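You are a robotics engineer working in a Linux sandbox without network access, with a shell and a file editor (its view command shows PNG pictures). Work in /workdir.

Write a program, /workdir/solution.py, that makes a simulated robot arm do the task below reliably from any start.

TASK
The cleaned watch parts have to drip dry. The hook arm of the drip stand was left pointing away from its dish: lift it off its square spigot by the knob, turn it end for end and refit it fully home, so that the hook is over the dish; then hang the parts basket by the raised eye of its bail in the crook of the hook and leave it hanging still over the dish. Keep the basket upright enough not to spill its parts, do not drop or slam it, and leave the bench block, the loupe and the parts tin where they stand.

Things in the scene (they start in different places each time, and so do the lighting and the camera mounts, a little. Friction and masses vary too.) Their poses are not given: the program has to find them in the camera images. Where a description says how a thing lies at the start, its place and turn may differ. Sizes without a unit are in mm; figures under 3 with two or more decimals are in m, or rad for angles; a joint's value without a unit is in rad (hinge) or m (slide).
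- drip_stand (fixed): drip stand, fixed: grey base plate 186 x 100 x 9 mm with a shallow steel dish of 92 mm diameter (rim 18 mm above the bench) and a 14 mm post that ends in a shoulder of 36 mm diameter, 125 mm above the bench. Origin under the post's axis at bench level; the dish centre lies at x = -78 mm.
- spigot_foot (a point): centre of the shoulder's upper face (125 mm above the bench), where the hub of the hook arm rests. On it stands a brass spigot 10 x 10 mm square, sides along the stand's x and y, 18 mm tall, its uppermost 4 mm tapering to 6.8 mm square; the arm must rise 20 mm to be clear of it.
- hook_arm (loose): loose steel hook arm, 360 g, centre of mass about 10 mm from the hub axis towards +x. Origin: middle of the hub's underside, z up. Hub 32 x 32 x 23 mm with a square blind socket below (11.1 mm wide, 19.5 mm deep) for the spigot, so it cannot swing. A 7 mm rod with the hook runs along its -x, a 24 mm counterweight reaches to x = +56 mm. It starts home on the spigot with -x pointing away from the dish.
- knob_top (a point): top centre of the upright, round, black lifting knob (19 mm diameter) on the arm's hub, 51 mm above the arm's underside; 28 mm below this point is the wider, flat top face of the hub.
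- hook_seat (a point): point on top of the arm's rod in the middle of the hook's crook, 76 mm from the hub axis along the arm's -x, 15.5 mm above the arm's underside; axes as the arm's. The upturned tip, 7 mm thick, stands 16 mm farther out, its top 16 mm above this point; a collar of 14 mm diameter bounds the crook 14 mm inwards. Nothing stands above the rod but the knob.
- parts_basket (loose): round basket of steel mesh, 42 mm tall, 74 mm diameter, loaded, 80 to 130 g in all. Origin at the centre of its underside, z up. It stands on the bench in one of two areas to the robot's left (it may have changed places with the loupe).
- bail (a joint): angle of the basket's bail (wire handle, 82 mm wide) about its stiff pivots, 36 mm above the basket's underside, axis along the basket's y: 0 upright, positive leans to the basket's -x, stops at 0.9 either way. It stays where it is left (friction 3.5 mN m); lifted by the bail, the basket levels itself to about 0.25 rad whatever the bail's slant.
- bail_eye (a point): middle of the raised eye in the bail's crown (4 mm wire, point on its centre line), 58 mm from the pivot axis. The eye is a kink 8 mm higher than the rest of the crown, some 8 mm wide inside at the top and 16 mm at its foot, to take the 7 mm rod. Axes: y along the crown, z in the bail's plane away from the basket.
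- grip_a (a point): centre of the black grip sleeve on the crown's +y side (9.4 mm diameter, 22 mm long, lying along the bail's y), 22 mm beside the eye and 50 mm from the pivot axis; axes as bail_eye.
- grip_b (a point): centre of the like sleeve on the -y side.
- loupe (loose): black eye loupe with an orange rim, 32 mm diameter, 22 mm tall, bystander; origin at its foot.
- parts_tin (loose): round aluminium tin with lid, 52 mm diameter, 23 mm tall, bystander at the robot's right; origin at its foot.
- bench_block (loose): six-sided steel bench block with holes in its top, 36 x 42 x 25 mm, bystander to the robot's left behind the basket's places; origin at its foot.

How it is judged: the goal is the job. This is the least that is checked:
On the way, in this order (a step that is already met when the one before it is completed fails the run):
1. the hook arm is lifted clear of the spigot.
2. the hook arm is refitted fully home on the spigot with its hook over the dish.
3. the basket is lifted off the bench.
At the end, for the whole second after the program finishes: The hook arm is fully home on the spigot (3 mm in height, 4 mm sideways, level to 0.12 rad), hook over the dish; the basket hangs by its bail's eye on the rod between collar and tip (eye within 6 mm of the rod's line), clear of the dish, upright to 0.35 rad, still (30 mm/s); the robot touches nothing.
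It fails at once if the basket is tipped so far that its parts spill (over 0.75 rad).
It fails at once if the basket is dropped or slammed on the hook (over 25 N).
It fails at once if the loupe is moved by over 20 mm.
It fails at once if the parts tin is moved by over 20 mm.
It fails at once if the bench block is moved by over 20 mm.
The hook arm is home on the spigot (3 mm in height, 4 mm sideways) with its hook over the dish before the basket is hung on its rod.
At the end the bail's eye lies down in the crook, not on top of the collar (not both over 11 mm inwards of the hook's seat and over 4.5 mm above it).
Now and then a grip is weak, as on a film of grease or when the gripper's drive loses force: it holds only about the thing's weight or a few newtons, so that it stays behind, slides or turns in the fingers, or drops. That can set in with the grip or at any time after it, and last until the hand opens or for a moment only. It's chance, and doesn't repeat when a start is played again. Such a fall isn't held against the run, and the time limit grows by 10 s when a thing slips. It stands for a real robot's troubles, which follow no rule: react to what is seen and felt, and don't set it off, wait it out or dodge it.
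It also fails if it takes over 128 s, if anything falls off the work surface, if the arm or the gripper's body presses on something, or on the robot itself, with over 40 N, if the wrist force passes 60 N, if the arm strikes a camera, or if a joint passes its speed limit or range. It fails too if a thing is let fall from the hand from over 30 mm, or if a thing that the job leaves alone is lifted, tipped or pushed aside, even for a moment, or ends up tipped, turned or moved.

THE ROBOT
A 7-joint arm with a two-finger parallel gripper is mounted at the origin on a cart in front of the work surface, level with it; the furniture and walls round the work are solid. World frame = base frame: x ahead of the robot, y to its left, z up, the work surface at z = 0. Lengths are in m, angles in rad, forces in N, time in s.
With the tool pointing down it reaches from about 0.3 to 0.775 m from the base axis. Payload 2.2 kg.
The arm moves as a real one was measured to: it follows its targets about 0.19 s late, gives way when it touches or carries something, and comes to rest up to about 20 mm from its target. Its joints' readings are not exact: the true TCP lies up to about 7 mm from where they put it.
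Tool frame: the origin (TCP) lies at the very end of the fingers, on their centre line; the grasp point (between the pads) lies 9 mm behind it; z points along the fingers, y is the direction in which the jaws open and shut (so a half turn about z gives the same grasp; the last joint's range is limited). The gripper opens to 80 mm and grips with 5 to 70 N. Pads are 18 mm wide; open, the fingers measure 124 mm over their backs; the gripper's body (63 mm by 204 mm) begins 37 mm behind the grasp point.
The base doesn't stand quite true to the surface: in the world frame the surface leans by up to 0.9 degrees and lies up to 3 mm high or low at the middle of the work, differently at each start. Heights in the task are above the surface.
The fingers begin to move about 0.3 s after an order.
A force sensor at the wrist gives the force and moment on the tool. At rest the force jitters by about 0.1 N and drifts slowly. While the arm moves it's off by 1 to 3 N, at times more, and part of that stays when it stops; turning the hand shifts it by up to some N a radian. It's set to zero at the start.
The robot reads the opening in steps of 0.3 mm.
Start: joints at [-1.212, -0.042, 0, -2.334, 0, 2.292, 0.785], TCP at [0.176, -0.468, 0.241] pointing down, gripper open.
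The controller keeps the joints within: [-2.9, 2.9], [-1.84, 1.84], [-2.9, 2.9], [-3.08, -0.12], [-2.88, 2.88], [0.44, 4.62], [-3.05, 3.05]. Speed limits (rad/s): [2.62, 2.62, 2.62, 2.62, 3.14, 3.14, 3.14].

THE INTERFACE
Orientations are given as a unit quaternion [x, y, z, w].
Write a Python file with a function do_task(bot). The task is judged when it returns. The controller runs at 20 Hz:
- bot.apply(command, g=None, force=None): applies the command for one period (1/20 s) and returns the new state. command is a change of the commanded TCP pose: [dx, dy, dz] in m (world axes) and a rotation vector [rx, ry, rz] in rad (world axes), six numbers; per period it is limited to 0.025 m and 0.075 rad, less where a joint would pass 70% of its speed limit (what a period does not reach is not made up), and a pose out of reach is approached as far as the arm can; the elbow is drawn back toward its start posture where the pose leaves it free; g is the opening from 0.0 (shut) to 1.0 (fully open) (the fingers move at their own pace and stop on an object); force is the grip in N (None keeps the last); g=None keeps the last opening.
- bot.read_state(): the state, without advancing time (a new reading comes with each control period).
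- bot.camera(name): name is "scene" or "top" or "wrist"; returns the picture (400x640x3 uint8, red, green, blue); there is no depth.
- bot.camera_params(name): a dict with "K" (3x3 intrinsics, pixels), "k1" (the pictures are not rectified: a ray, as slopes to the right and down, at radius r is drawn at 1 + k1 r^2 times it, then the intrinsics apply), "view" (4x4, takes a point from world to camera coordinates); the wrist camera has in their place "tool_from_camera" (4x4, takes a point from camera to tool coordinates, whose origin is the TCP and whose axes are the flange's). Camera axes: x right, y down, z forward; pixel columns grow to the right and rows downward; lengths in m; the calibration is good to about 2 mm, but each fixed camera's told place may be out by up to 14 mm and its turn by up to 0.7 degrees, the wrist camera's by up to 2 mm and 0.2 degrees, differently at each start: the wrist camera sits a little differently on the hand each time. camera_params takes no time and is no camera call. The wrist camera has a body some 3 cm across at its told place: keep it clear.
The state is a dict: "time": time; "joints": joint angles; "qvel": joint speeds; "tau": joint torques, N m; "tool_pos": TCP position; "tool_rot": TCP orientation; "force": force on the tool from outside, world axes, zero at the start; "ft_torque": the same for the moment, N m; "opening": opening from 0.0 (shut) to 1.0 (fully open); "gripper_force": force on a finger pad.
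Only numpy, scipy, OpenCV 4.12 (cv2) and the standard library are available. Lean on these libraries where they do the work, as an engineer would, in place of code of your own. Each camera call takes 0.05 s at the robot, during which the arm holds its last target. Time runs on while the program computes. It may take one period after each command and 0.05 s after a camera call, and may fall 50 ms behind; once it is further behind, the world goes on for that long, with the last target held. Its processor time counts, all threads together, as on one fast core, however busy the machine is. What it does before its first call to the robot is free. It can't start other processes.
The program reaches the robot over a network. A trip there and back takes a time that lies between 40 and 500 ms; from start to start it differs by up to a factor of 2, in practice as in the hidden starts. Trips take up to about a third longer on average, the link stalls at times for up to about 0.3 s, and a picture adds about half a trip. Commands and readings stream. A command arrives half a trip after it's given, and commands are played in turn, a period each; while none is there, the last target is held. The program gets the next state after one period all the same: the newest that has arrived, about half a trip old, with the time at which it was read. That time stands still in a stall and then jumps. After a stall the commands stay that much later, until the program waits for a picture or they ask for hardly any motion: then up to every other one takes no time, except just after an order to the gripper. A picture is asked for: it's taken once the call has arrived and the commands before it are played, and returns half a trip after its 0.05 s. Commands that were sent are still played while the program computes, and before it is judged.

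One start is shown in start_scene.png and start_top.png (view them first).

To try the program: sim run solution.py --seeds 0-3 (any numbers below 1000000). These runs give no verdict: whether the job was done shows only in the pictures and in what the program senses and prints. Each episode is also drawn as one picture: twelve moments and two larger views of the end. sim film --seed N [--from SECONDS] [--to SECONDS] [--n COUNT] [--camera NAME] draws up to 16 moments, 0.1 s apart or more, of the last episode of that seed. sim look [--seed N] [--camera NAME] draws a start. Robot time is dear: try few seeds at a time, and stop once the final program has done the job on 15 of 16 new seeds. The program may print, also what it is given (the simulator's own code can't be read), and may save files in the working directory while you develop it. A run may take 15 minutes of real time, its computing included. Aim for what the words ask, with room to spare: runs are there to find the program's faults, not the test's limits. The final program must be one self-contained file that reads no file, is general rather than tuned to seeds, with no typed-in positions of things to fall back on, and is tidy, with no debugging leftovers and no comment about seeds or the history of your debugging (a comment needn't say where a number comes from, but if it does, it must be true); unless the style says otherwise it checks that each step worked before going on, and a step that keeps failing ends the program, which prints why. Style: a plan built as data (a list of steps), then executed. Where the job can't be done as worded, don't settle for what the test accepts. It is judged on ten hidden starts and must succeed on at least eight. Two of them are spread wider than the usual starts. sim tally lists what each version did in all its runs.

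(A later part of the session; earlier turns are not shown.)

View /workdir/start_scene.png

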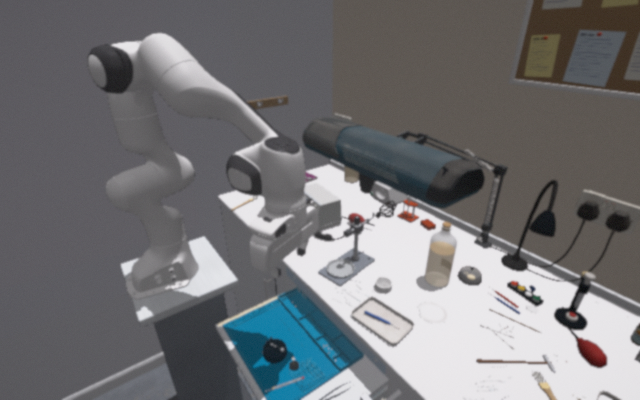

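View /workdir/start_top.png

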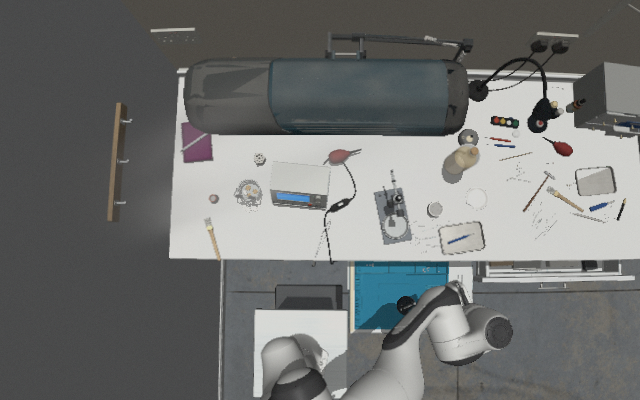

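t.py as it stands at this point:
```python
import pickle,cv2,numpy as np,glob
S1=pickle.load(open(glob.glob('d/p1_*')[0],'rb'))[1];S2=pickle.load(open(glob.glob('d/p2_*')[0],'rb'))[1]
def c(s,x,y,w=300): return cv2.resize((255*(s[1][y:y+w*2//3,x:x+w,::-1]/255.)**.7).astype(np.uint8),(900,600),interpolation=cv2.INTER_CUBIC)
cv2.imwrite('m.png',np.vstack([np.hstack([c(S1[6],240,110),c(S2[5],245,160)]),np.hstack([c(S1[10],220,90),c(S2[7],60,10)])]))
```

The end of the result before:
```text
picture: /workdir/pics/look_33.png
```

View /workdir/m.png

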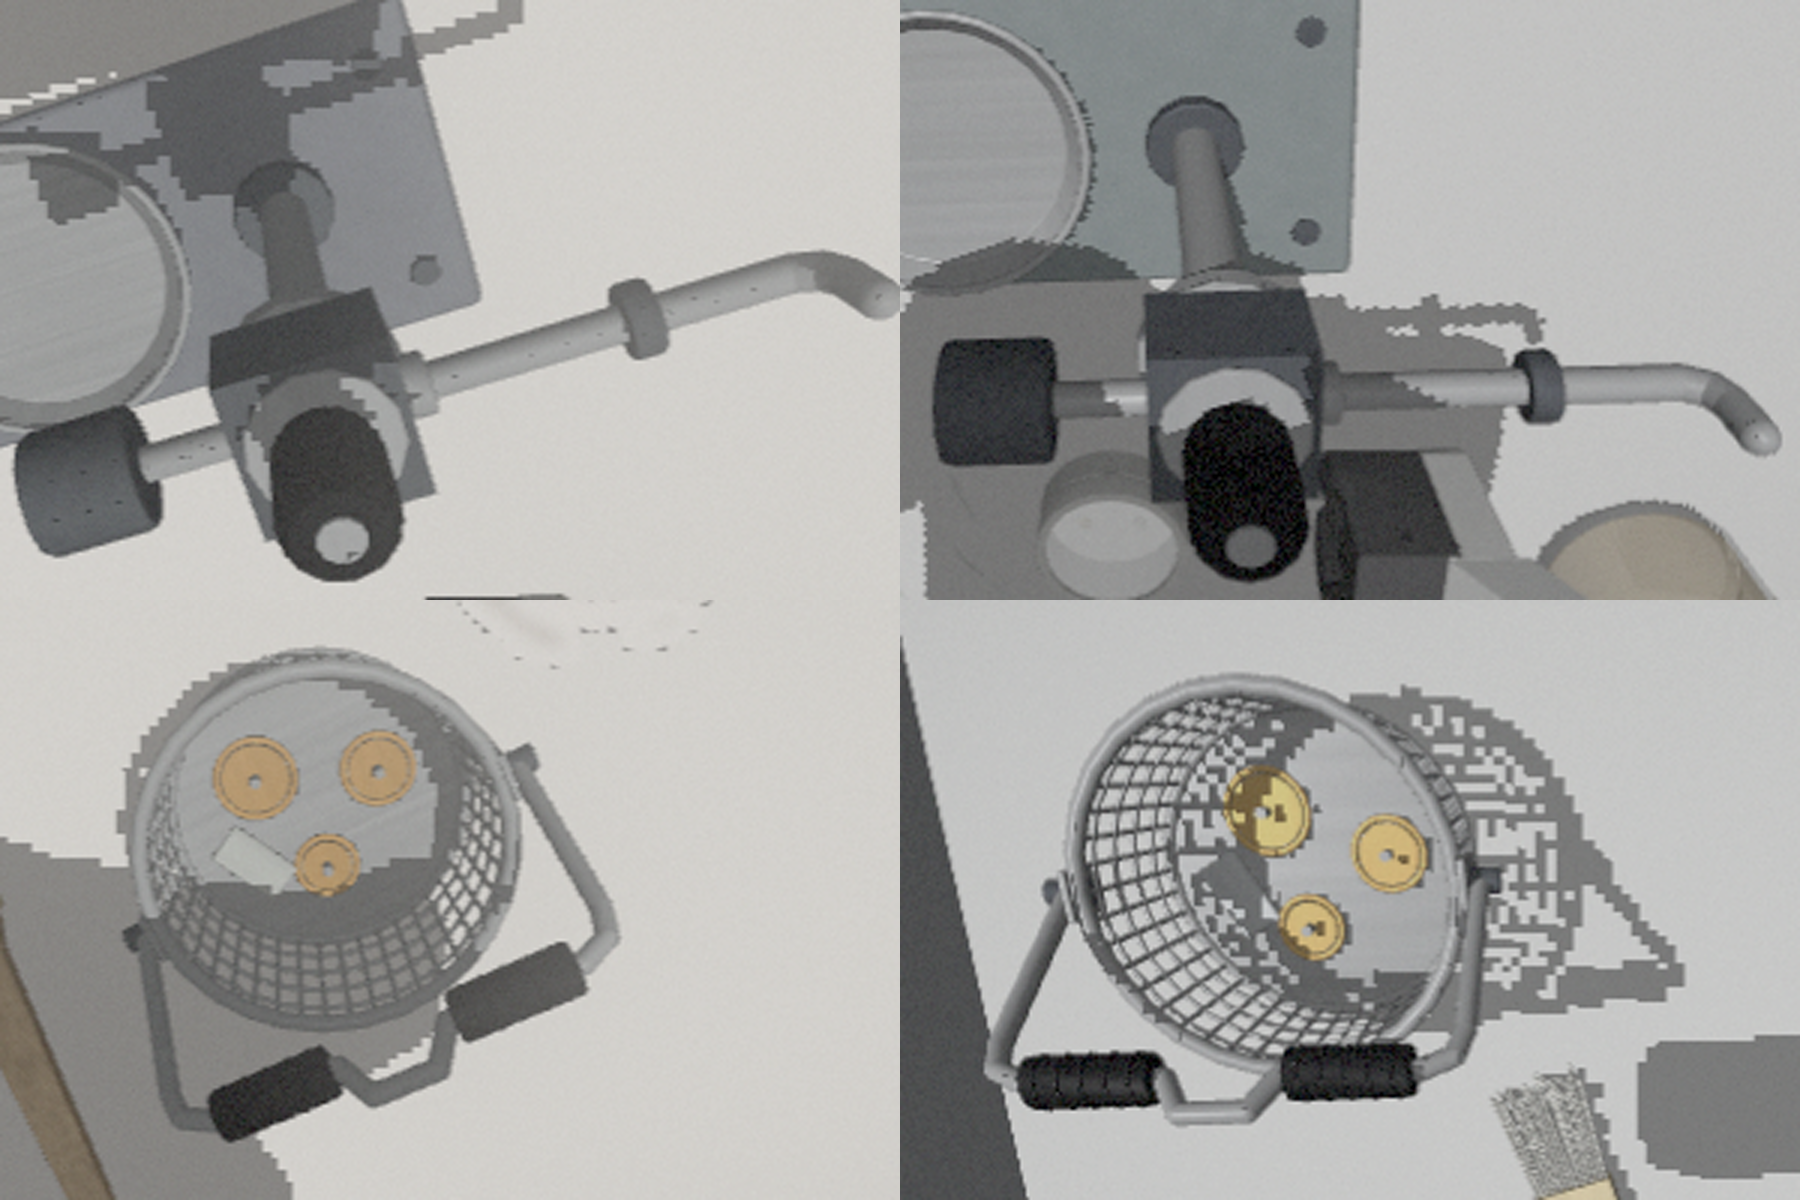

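```bash
cd /workdir; python3 -c "
import cv2,numpy as np
I=[cv2.resize(cv2.imread(f'pics/look_{i}.png')[120:280,160:460],None,fx=1.6,fy=1.6,interpolation=cv2.INTER_CUBIC) for i in range(10,34)]
cv2.imwrite('m.png',np.vstack([np.hstack(I[i:i+4]) for i in range(0,24,4)]))
"
mkdir -p src; cat > src/a_head.py <<'E'
"""Turn the drip stand's hook arm end for end, then hang the parts basket on it.

The top camera gives rough places. Solid models fitted to the edges in wrist pictures
give exact poses, of things on the bench and of things in the hand alike. The job is
the list PLAN at the end of the file. Lengths are in m unless multiplied by MM.
"""
from collections import deque, namedtuple

import cv2
import numpy as np
from scipy.ndimage import maximum_filter
from scipy.spatial.transform import Rotation

cv2.setNumThreads(1)

MM = 1e-3
X, Y, Z = np.eye(3)


class StepFailed(Exception):
    """A step's check failed; `resume` names the step to go back to (default: the same)."""

    def __init__(self, why, resume=None):
        super().__init__(why)
        self.resume = resume


# ---------------------------------------------------------------- poses (4x4 matrices)

def pose(xyz=(0, 0, 0), rotvec=(0, 0, 0)):
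    T = np.eye(4)
    T[:3, :3] = cv2.Rodrigues(np.array(rotvec, float))[0]
    T[:3, 3] = xyz
    return T


inv = np.linalg.inv
norm = np.linalg.norm


def transform(T, points):
    return points @ T[:3, :3].T + T[:3, 3]


def displaced(T, change):
    """T shifted and turned about its own origin by six numbers in world axes."""
    moved = pose(rotvec=change[3:]) @ T
    moved[:3, 3] = T[:3, 3] + change[:3]
    return moved


def difference(A, B):
    """The change that displaces B to A."""
    return np.r_[A[:3, 3] - B[:3, 3], Rotation.from_matrix(A[:3, :3] @ B[:3, :3].T).as_rotvec()]


def raised(T, height):
    return pose(height * Z) @ T


def at_height(T, z):
    return raised(T, z - T[2, 3])


def pointing_down(xyz, yaw):
    return pose(xyz, yaw * Z) @ pose(rotvec=np.pi * X)


def yaw_of(T):
    return np.arctan2(T[1, 0], T[0, 0])


def tilt_of(T):
    return np.arccos(np.clip(T[2, 2], -1, 1))


def wrap(angle):
    return (angle + np.pi) % (2 * np.pi) - np.pi


def unit(v):
    return v / np.maximum(norm(v, axis=-1, keepdims=True), 1e-12)


E
cat > src/b_model.py <<'E'
# ---------------------------------------------------------------- solid models

def line_points(a, b, spacing):
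    n = max(2, int(norm(b - a) / spacing))
    return a + np.outer((np.arange(n) + 0.5) / n, b - a), np.tile(unit(b - a), (n, 1))


class Cylinder:
    """Cylinder from a to b (mm); `rims` lists the ends (0, 1) that show as edges."""

    def __init__(self, a, b, diameter, rims=(), spacing=2.5):
        self.a, self.b = np.array(a) * MM, np.array(b) * MM
        self.radius, self.spacing = diameter * MM / 2, spacing * MM
        self.axis, self.length = unit(self.b - self.a), norm(self.b - self.a)
        self.u = unit(np.cross(self.axis, np.eye(3)[np.argmin(abs(self.axis))]))
        self.v = np.cross(self.axis, self.u)
        self.centre_line = line_points(self.a, self.b, self.spacing)
        t = np.linspace(0, 2 * np.pi, int(np.pi * diameter / spacing), endpoint=False)[:, None]
        ring = np.cos(t) * self.u + np.sin(t) * self.v
        self.rims = [((self.a, self.b)[i] + self.radius * ring, np.cross(self.axis, ring)) for i in rims]

    def edges(self, eye):
        eu, ev = (eye - self.a) @ self.u, (eye - self.a) @ self.v
        if self.length < 3 * MM or np.hypot(eu, ev) < 1.5 * self.radius:
            return self.rims
        half = np.arccos(self.radius / np.hypot(eu, ev))
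        points, tangents = self.centre_line
        return self.rims + [(points + self.radius * (np.cos(t) * self.u + np.sin(t) * self.v), tangents)
                            for t in np.arctan2(ev, eu) + np.array([half, -half])]

    def hides(self, points, eye):
        basis = np.array([self.u, self.v, self.axis]).T
        p, d = (points - self.a) @ basis, (eye - points) @ basis + 1e-12
        a, b = (d[:, :2] ** 2).sum(1), (p[:, :2] * d[:, :2]).sum(1)
        disc = b * b - a * ((p[:, :2] ** 2).sum(1) - (self.radius - SKIN) ** 2)
        root = np.sqrt(np.maximum(disc, 0))
        ends = (np.array([[SKIN], [self.length - SKIN]]) - p[:, 2]) / d[:, 2]
        enter = np.maximum((-b - root) / a, ends.min(0))
        leave = np.minimum((-b + root) / a, ends.max(0))
        return leave > np.maximum(enter, 0)


class Box:
    """Box between two corners (mm)."""

    def __init__(self, low, high, spacing=2.5, top_only=False):
        self.low, self.high = np.array(low) * MM, np.array(high) * MM
        corners = [np.where([i & 1, i & 2, i & 4], self.high, self.low) for i in range(8)]
        self.lines = [line_points(corners[i], corners[i | bit], spacing * MM)
                      for i in range(4 if top_only else 0, 8) for bit in (1, 2, 4) if not i & bit]

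    def edges(self, eye):
        return self.lines

    def hides(self, points, eye):
        t = (np.array([self.low + SKIN, self.high - SKIN])[:, None] - points) / (eye - points + 1e-12)
        return t.max(0).min(1) > np.maximum(t.min(0).max(1), 0)


class Ring:
    """Level circle (mm) that hides nothing."""

    def __init__(self, centre, diameter, spacing=4):
        self.rims = Cylinder(centre, centre + Z, diameter, (0,), spacing).rims

    def edges(self, eye):
        return self.rims

    def hides(self, points, eye):
        return False


def wire(corners, diameter):
    return [Cylinder(a, b, diameter) for a, b in zip(corners, corners[1:])]


def outline(model, eye):
    """Edge points of a model and their tangents, seen from `eye` (model coordinates)."""
    points, tangents = zip(*(edge for solid in model for edge in solid.edges(eye)))
    return np.vstack(points), np.vstack(tangents)


SKIN = 0.1 * MM
SHOULDER_HEIGHT = 125 * MM
KNOB_HEIGHT = 51 * MM
HOOK_SEAT = np.array([-76, 0, 15.5]) * MM
RIM_HEIGHT = 41 * MM
PIVOT_HEIGHT = 36 * MM
BAIL_EYE = np.array([0, 0, 58]) * MM
SLEEVE = np.array([0, 22, 50]) * MM

PLATE = [Box((-140, -50, 0), (46, 50, 9), 5, top_only=True), Ring((-78, 0, 18), 92, 6)]
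STAND = PLATE + [Cylinder((0, 0, 20), (0, 0, 118), 14, spacing=5),
                 Cylinder((0, 0, 119), (0, 0, 125), 36, (0, 1))]
SPIGOT = [Box((-5, -5, 125), (5, 5, 139), 1.5)]
HOOK_ARM = [Box((-16, -16, 0), (16, 16, 23)),
            Cylinder((0, 0, 23), (0, 0, 51), 19, (0, 1)),
            Ring((0, 0, 51.3), 8, 1),
            Ring((0, 0, 23.3), 29, 3),
            Cylinder((16, 0, 12), (36, 0, 12), 7),
            Cylinder((36, 0, 12), (56, 0, 12), 24, (0, 1)),
            Cylinder((-21, 0, 12), (-86, 0, 12), 7),
            Cylinder((-62, 0, 12), (-56, 0, 12), 14, (0, 1)),
            Cylinder((-87, 0, 12), (-92, 0, 28), 7)]
BASKET = [Ring((0, 0, 41), 76), Ring((0, 0, 41), 68)]
BAIL = ([Cylinder((0, 11 * s, 50), (0, 33 * s, 50), 9.4, (0, 1), 1.5) for s in (1, -1)]
        + [Cylinder((0, 41 * s, 4), (0, 41 * s, 44), 4) for s in (1, -1)]
        + wire([(0, -10, 50), (0, -5.5, 58), (0, 5.5, 58), (0, 10, 50)], 4))


def bail_pose(basket, slant):
    """Pose of the bail (origin on the pivot axis), leaning by `slant` to the basket's +x."""
    return basket @ pose(PIVOT_HEIGHT * Z, slant * Y)


E
cat > src/c_vision.py <<'E'
# ---------------------------------------------------------------- pictures

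class View:
    """A picture with its camera; for the wrist camera also the tool's pose at the time."""

    def __init__(self, image, params, tool=None, opening=0.0):
        self.rgb, self.K, self.k1, self.tool = image, np.array(params["K"]), params["k1"], tool
        self.mount = inv(params["view"]) if tool is None else np.array(params["tool_from_camera"])
        self.log = cv2.GaussianBlur(np.log(image.astype(np.float32) + 25), (0, 0), 0.7)
        self.usable = np.zeros(image.shape[:2], np.uint8)
        self.usable[4:-4, 4:-4] = 1
        if tool is not None:
            self.mask_fingers(opening)

    def mask_fingers(self, opening):
        for side in (1, -1):
            corners = np.array([(x, side * (40 * opening + y), z)
                                for z, back, half in ((1, 16, 10.5), (-18, 24, 11), (-40, 34, 13))
                                for y in (-1, back) for x in (half, -half)]) * MM
            hull = cv2.convexHull(self.project(transform(self.tool, corners)).astype(np.int32))
            cv2.fillConvexPoly(self.usable, hull, 0)

    def camera(self, shift=(0, 0, 0)):
        """World pose of the camera, its place on the hand corrected by `shift`."""
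        return self.mount if self.tool is None else self.tool @ pose(shift) @ self.mount

    def project(self, points, shift=(0, 0, 0)):
        p = transform(inv(self.camera(shift)), points)
        slopes = np.clip(p[..., :2] / np.maximum(p[..., 2:], 1e-3), -1.3, 1.3)
        slopes = slopes * (1 + self.k1 * (slopes ** 2).sum(-1, keepdims=True))
        return slopes @ self.K[:2, :2].T + self.K[:2, 2]


def sample(image, pixels):
    """Values of an image at a two-dimensional array of pixel positions."""
    return cv2.remap(image, pixels.astype(np.float32), None, cv2.INTER_LINEAR, borderMode=cv2.BORDER_REPLICATE)


def level_grid(low, high, z, cell):
    """World points on a level grid; x grows along the columns and y down the rows."""
    x, y = np.meshgrid(np.arange(low[0], high[0], cell), np.arange(low[1], high[1], cell))
    return np.dstack([x, y, np.full_like(x, z)])


def peaks(score, apart, count):
    rows, cols = np.nonzero(score == maximum_filter(score, apart))
    best = np.argsort(-score[rows, cols])[:count]
    return list(zip(rows[best], cols[best]))


def edge_directions(view):
    """Per pixel the doubled angle of the gradient as a vector, near unit length on a clear edge."""
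    grey = view.log.mean(2)
    gx, gy = cv2.Sobel(grey, -1, 1, 0, scale=1 / 8), cv2.Sobel(grey, -1, 0, 1, scale=1 / 8)
    weight = view.usable / (gx * gx + gy * gy + 0.02 ** 2)
    return np.dstack([(gx * gx - gy * gy) * weight, 2 * gx * gy * weight])


def edge_scores(view, directions, points, tangents):
    """How well each row of world edge points follows the edges in the picture (1 at best)."""
    pixels = view.project(points)
    t = unit(view.project(points + tangents * MM) - pixels)
    seen = sample(directions, pixels)
    return (seen[..., 0] * (t[..., 1] ** 2 - t[..., 0] ** 2) - 2 * seen[..., 1] * t[..., 0] * t[..., 1]).mean(-1)


def visible_outline(view, models, poses, shift=(0, 0, 0)):
    """For each model its edge points and tangents (model coordinates) that nothing hides."""
    eye = view.camera(shift)[:3, 3]
    eyes = [transform(inv(T), eye) for T in poses]
    result = []
    for model, T, own_eye in zip(models, poses, eyes):
        points, tangents = outline(model, own_eye)
        world = transform(T, points)
        hidden = sample(view.usable, view.project(world, shift)[None])[0] == 0
        for other, other_T, other_eye in zip(models, poses, eyes):
            local = transform(inv(other_T), world)
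            for solid in other:
                hidden |= solid.hides(local, other_eye)
        result.append((points[~hidden], tangents[~hidden]))
    return result


def search(view, model, guesses, offsets, count=120):
    """The best match among the poses `guesses`, each moved by each of the world `offsets`."""
    directions = edge_directions(view)
    best = -np.inf, guesses[0]
    for T in guesses:
        points, tangents = visible_outline(view, [model], [T])[0]
        if len(points) < 20:
            continue
        some = np.linspace(0, len(points) - 1, count).astype(int)
        scores = edge_scores(view, directions, transform(T, points[some]) + offsets[:, None],
                             tangents[some] @ T[:3, :3].T)
        if scores.max() > best[0]:
            best = scores.max(), pose(offsets[scores.argmax()]) @ T
    return best[1]


def lattice(reach, step):
    """Offsets on a cubic lattice out to +-reach (mm) along each axis."""
    axes = [np.arange(-(r // step), r // step + 1) * step * MM for r in reach]
    return np.stack(np.meshgrid(*axes), -1).reshape(-1, 3)


def nearest_edges(view, pixels, normals, reach):
    """Distance along each normal to the likeliest edge, and whether there is one."""
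    steps = np.arange(-reach - 1, reach + 1.1, 0.5)
    line = pixels[:, None] + steps[:, None] * normals[:, None]
    along = normals[:, None, ::-1] * [1.2, -1.2]
    profile = (sample(view.log, line - along) + sample(view.log, line) + sample(view.log, line + along)) / 3
    slope = norm(profile[:, 2:] - profile[:, :-2], axis=2) / np.sqrt(3)
    before, here, after, steps = slope[:, :-2], slope[:, 1:-1], slope[:, 2:], steps[2:-2]
    merit = np.minimum(here, 0.12) * ((here >= before) & (here > after) & (here > 0.02))
    merit = merit / (1 + (2 * steps / reach) ** 2)
    at = np.arange(len(pixels)), merit.argmax(1)
    curve = np.maximum(2 * here[at] - before[at] - after[at], 1e-6)
    return steps[at[1]] + np.clip(0.25 * (after[at] - before[at]) / curve, -0.5, 0.5), merit[at] > 0


Fit = namedtuple("Fit", "values poses shift support")


def fit(views, models, place, spread, shift_spread=(0, 0, 0), reaches=(8, 6, 4, 3, 2, 2)):
    """Fit models to the edges in the views by robust Gauss-Newton steps, matching edges anew each time.

    place(values) gives the models' poses; the values start at 0 and are expected within `spread`.
    A shift of the camera on the hand is fitted along with them, within `shift_spread`.
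    A model's support is the share of its visible outline that lies on an edge.
    """
    spread = np.r_[spread, shift_spread]
    scaled = np.zeros(len(spread))

    def pixels_of(view, parts, scaled, along=0.0):
        values = scaled * spread
        return view.project(np.vstack([transform(T, p + along * t) for T, (p, t) in zip(place(values[:-3]), parts)]),
                            values[-3:])

    for reach in reaches:
        values = scaled * spread
        hessian, gradient = np.eye(len(spread)), -scaled
        hits, totals = np.zeros((2, len(models)))
        for view in views:
            parts = visible_outline(view, models, place(values[:-3]), values[-3:])
            owner = np.repeat(np.arange(len(models)), [len(p) for p, _ in parts])
            if not len(owner):
                continue
            pixels = pixels_of(view, parts, scaled)
            normals = unit(pixels_of(view, parts, scaled, 0.1 * MM) - pixels)[:, ::-1] * [1, -1]
            misses, found = nearest_edges(view, pixels, normals, reach)
            jacobian = np.zeros((len(pixels), len(spread)))
            for i in np.flatnonzero(spread):
                nudged = pixels_of(view, parts, scaled + 1e-3 * np.eye(len(spread))[i])
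                jacobian[:, i] = ((nudged - pixels) * normals).sum(1) / 1e-3
            weights = 0.3 * found / (1 + (3 * misses / reach) ** 2)
            hessian = hessian + jacobian.T @ (jacobian * weights[:, None])
            gradient = gradient + jacobian.T @ (weights * misses)
            hits += np.bincount(owner, found & (abs(misses) < 1.2), len(models))
            totals += np.bincount(owner, minlength=len(models))
        scaled = scaled + np.linalg.solve(hessian, gradient)
    values = scaled * spread
    return Fit(values[:-3], place(values[:-3]), values[-3:], hits / np.maximum(totals, 20))


# ---------------------------------------------------------------- finding things from afar

REACH_LOW, REACH_HIGH = (0.28, -0.62), (0.78, 0.55)


def stand_candidates(top):
    """Likely poses of the stand: a grey plate on the light bench with the black knob over one end."""
    cell = 4 * MM
    grid = level_grid(REACH_LOW, REACH_HIGH, 9 * MM, cell)
    grey = top.rgb.astype(np.float32).max(2)
    plan = sample(grey, top.project(grid))
    bench = np.percentile(plan, 70)
    dark = np.clip((0.95 - plan / bench) / 0.2, 0, 1)
    knobs = sample(cv2.blur(grey, (7, 7)), top.project(grid + 150 * MM * Z))
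    black = np.clip(1 - knobs / bench, 0, 1)
    offsets = level_grid((-41 * cell,) * 2, (41.5 * cell,) * 2, 0, cell)
    yaws = np.arange(-np.pi, np.pi, np.pi / 36)
    scores = []
    for yaw in yaws:
        local = transform(pose(rotvec=-yaw * Z), offsets)
        outside = np.maximum(PLATE[0].low - local, local - PLATE[0].high)[..., :2].max(2)
        inner, outer = (outside < 0) & (outside > -12 * MM), (outside > 0) & (outside < 12 * MM)
        scores.append(cv2.filter2D(dark, -1, inner / inner.sum() - outer / outer.sum()) + 0.6 * black)
    scores = np.array(scores)
    return [pose(grid[r, c] * [1, 1, 0], yaws[scores[:, r, c].argmax()] * Z) for r, c in peaks(scores.max(0), 15, 3)]


def basket_candidates(view):
    """Likely places of the basket: a round patch of fine texture with brass parts in it."""
    cell = 3 * MM
    grid = level_grid(REACH_LOW, REACH_HIGH, 20 * MM, cell)
    pixels = view.project(grid)
    plan = sample(view.rgb.astype(np.float32), pixels)
    plan /= np.percentile(plan, 70, axis=(0, 1))
    grey = plan.mean(2)
    rough = np.clip(cv2.morphologyEx(grey, cv2.MORPH_GRADIENT, np.ones((3, 3))) / 0.2, 0, 1)
    brass = np.clip((plan[..., :2].min(2) - plan[..., 2]) / (grey + 0.1) / 0.15 - 0.3, 0, 1)

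    def mean_within(image, radius):
        disc = cv2.getStructuringElement(cv2.MORPH_ELLIPSE, (2 * int(radius / cell) + 1,) * 2)
        return cv2.filter2D(image * sample(view.usable, pixels), -1, disc / disc.sum())

    score = mean_within(rough * (grey < 0.9), 36 * MM) * (0.3 + np.minimum(mean_within(brass, 27 * MM) / 0.1, 1))
    return [grid[at] * [1, 1, 0] for at in peaks(score, 25, 3)]


def basket_guesses(view, near):
    """Rough (pose, slant) pairs for a basket near a place: its round rim, then its two black sleeves."""
    grid = level_grid(near - 50 * MM, near + 50 * MM, near[2], 2 * MM)
    points, tangents = outline(BASKET, Z)
    rims = edge_scores(view, edge_directions(view), grid.reshape(-1, 1, 3) + points, tangents).reshape(grid.shape[:2])
    yaws, slants = (a.ravel() for a in np.meshgrid(np.arange(0, np.pi, 0.04), np.arange(-0.95, 0.96, 0.04)))
    turns = Rotation.from_euler("ZY", np.c_[yaws, slants]).as_matrix()
    spine = np.array([(0, side * y, 50) for side in (1, -1) for y in (13, 17, 22, 27, 31)]) * MM
    grey = view.log.max(2)
    guesses = []
    for at in peaks(rims, 3, 6):
        pixels = view.project(spine @ turns.transpose(0, 2, 1) + grid[at] + PIVOT_HEIGHT * Z)
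        beside = (pixels[:, 2] - pixels[:, 7])[:, None, ::-1] * [0.2, -0.2]
        contrast = np.minimum(sample(grey, pixels + beside), sample(grey, pixels - beside)) - sample(grey, pixels)
        merit = np.minimum(contrast, 0.7).mean(1) - 0.5 * sample(grey, pixels).mean(1) + rims[at]
        i = merit.argmax()
        guesses.append((merit[i], pose(grid[at], yaws[i] * Z), slants[i]))
    return [guess[1:] for guess in sorted(guesses, key=lambda guess: -guess[0])[:2]]


E
cat > dev.py <<'E'
import pickle,glob,time
for f in ('a_head','b_model','c_vision'): exec(open(f'src/{f}.py').read())
np.set_printoptions(precision=3,suppress=True,linewidth=200)
def tool(s): return pose(s['tool_pos'],Rotation.from_quat(s['tool_rot']).as_rotvec())
def load(f):
    P,S,L=pickle.load(open(glob.glob(f)[0],'rb'))
    return [View(im,P[n],tool(s) if n=='wrist' else None,s['opening']) for n,im,s in S]
def draw(v,models,poses,shift=(0,0,0),size=(900,600),full=False):
    px=np.vstack([v.project(transform(T,p),shift) for T,(p,t) in zip(poses,visible_outline(v,models,poses,shift))])
    lo,hi=(px.min(0)-12,px.max(0)+12) if len(px) and not full else (np.zeros(2),np.array([640,400.]))
    k=min(np.array(size)/(hi-lo))
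    im=(255*(v.rgb[...,::-1]/255.)**.7).astype(np.uint8);im[v.usable==0,0]=140
    im=cv2.warpAffine(im,np.array([[k,0,-k*lo[0]],[0,k,-k*lo[1]]]),size,flags=cv2.INTER_CUBIC)
    for u in (px-lo)*k: cv2.circle(im,tuple(np.round(u).astype(int)),1,(0,0,255),-1)
    return im
def sheet(I,n=2,f='m.png'):
    I=I+[I[0]*0]*(-len(I)%n);cv2.imwrite(f,np.vstack([np.hstack(I[i:i+n]) for i in range(0,len(I),n)]))
E
cat > t.py <<'E'
from dev import *
I=[];B=[]
for f,sv,bv in (('d/p1_*',[2,3,5,6],[8,9,10,11]),('d/p2_*',[2,4,5],[7])):
    V=load(f);t=time.time();c=stand_candidates(V[0]);print([(T[:3,3],yaw_of(T)) for T in c],time.time()-t)
    arm0=pose(SHOULDER_HEIGHT*Z,np.pi*Z)
    t=time.time();A=search(V[sv[0]],HOOK_ARM,[c[0]@arm0@pose(rotvec=a*Z) for a in np.arange(-.12,.13,.04)],lattice((30,30,0),2));print(A[:3,3],time.time()-t)
    T=A@inv(arm0);t=time.time()
    r=fit([V[i] for i in sv],[STAND,HOOK_ARM],lambda x:[displaced(T,x),displaced(T,x)@arm0],[.01]*3+[.01,.01,.1],[.0015]*3);print(r.values,r.shift*1e3,r.support,r.poses[0][:3,3],time.time()-t)
    I+=[draw(V[i],[STAND,HOOK_ARM],r.poses,r.shift) for i in sv[-3:]]
    b=basket_candidates(V[0]);print(b);t=time.time()
    for T,s in basket_guesses(V[bv[0]],b[0])[::-1]:
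        r2=fit([V[i] for i in bv],[BASKET,BAIL],lambda x:[displaced(T,x[:6]),bail_pose(displaced(T,x[:6]),s+x[6])],[.01,.01,.005,.01,.01,.2,.2],[.001]*3);print(T[:3,3],yaw_of(T),s,r2.values,r2.shift*1e3,r2.support,time.time()-t)
    B+=[draw(V[i],[BASKET,BAIL],r2.poses,r2.shift) for i in bv[-3:]]
sheet(I,f='m2.png');sheet(B,f='m3.png')
E
python3 t.py
```

View /workdir/m.png

View /workdir/m2.png

View /workdir/m3.png

```text
[(array([ 0.576, -0.248,  0.   ]), np.float64(0.34906585039886195)), (array([ 0.488, -0.28 ,  0.   ]), np.float64(-2.7925268031909276)), (array([ 0.528, -0.264,  0.   ]), np.float64(-2.879793265790644))] 0.21114516258239746
[ 0.59  -0.276  0.125] 0.11707329750061035
[-0.001 -0.001  0.004 -0.009 -0.004 -0.001] [-0.1    0.115 -0.843] [0.725 0.549] [ 0.589 -0.277  0.004] 0.0969390869140625
[array([0.442, 0.253, 0.   ]), array([ 0.727, -0.563,  0.   ]), array([ 0.28 , -0.164,  0.   ])]
[0.458 0.233 0.   ] 0.44000000000000006 -0.38999999999999946 [-0.     0.     0.003 -0.002 -0.004  0.017 -0.01 ] [-0.57   0.595  0.021] [0.581 0.56 ] 0.15817499160766602
[0.458 0.237 0.   ] 0.48000000000000004 -0.4299999999999995 [ 0.001 -0.     0.003 -0.011  0.002 -0.012 -0.03 ] [0.994 0.725 0.064] [0.708 0.846] 0.22532105445861816
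[(array([ 0.584, -0.312,  0.   ]), np.float64(-0.34906585039886906)), (array([ 0.28 , -0.368,  0.   ]), np.float64(1.5707963267948912)), (array([ 0.28 , -0.224,  0.   ]), np.float64(1.5707963267948912))] 0.20206975936889648
[ 0.57  -0.316  0.125] 0.12154293060302734
[ 0.003 -0.001  0.002 -0.002 -0.015 -0.02 ] [ 0.269 -1.083 -0.309] [0.683 0.641] [ 0.573 -0.317  0.002] 0.07259583473205566
[array([0.529, 0.403, 0.   ]), array([ 0.778, -0.578,  0.   ]), array([0.331, 0.292, 0.   ])]
[0.511 0.381 0.   ] 0.04 -0.3099999999999994 [ 0.001 -0.001  0.003 -0.006 -0.     0.001 -0.01 ] [-0.006 -0.014  0.111] [0.67  0.481] 0.10276412963867188
[0.521 0.385 0.   ] 0.08 -0.5899999999999996 [-0.    -0.001  0.003  0.005  0.001 -0.022  0.013] [ 0.003 -0.014  0.107] [0.792 0.686] 0.11921191215515137
```

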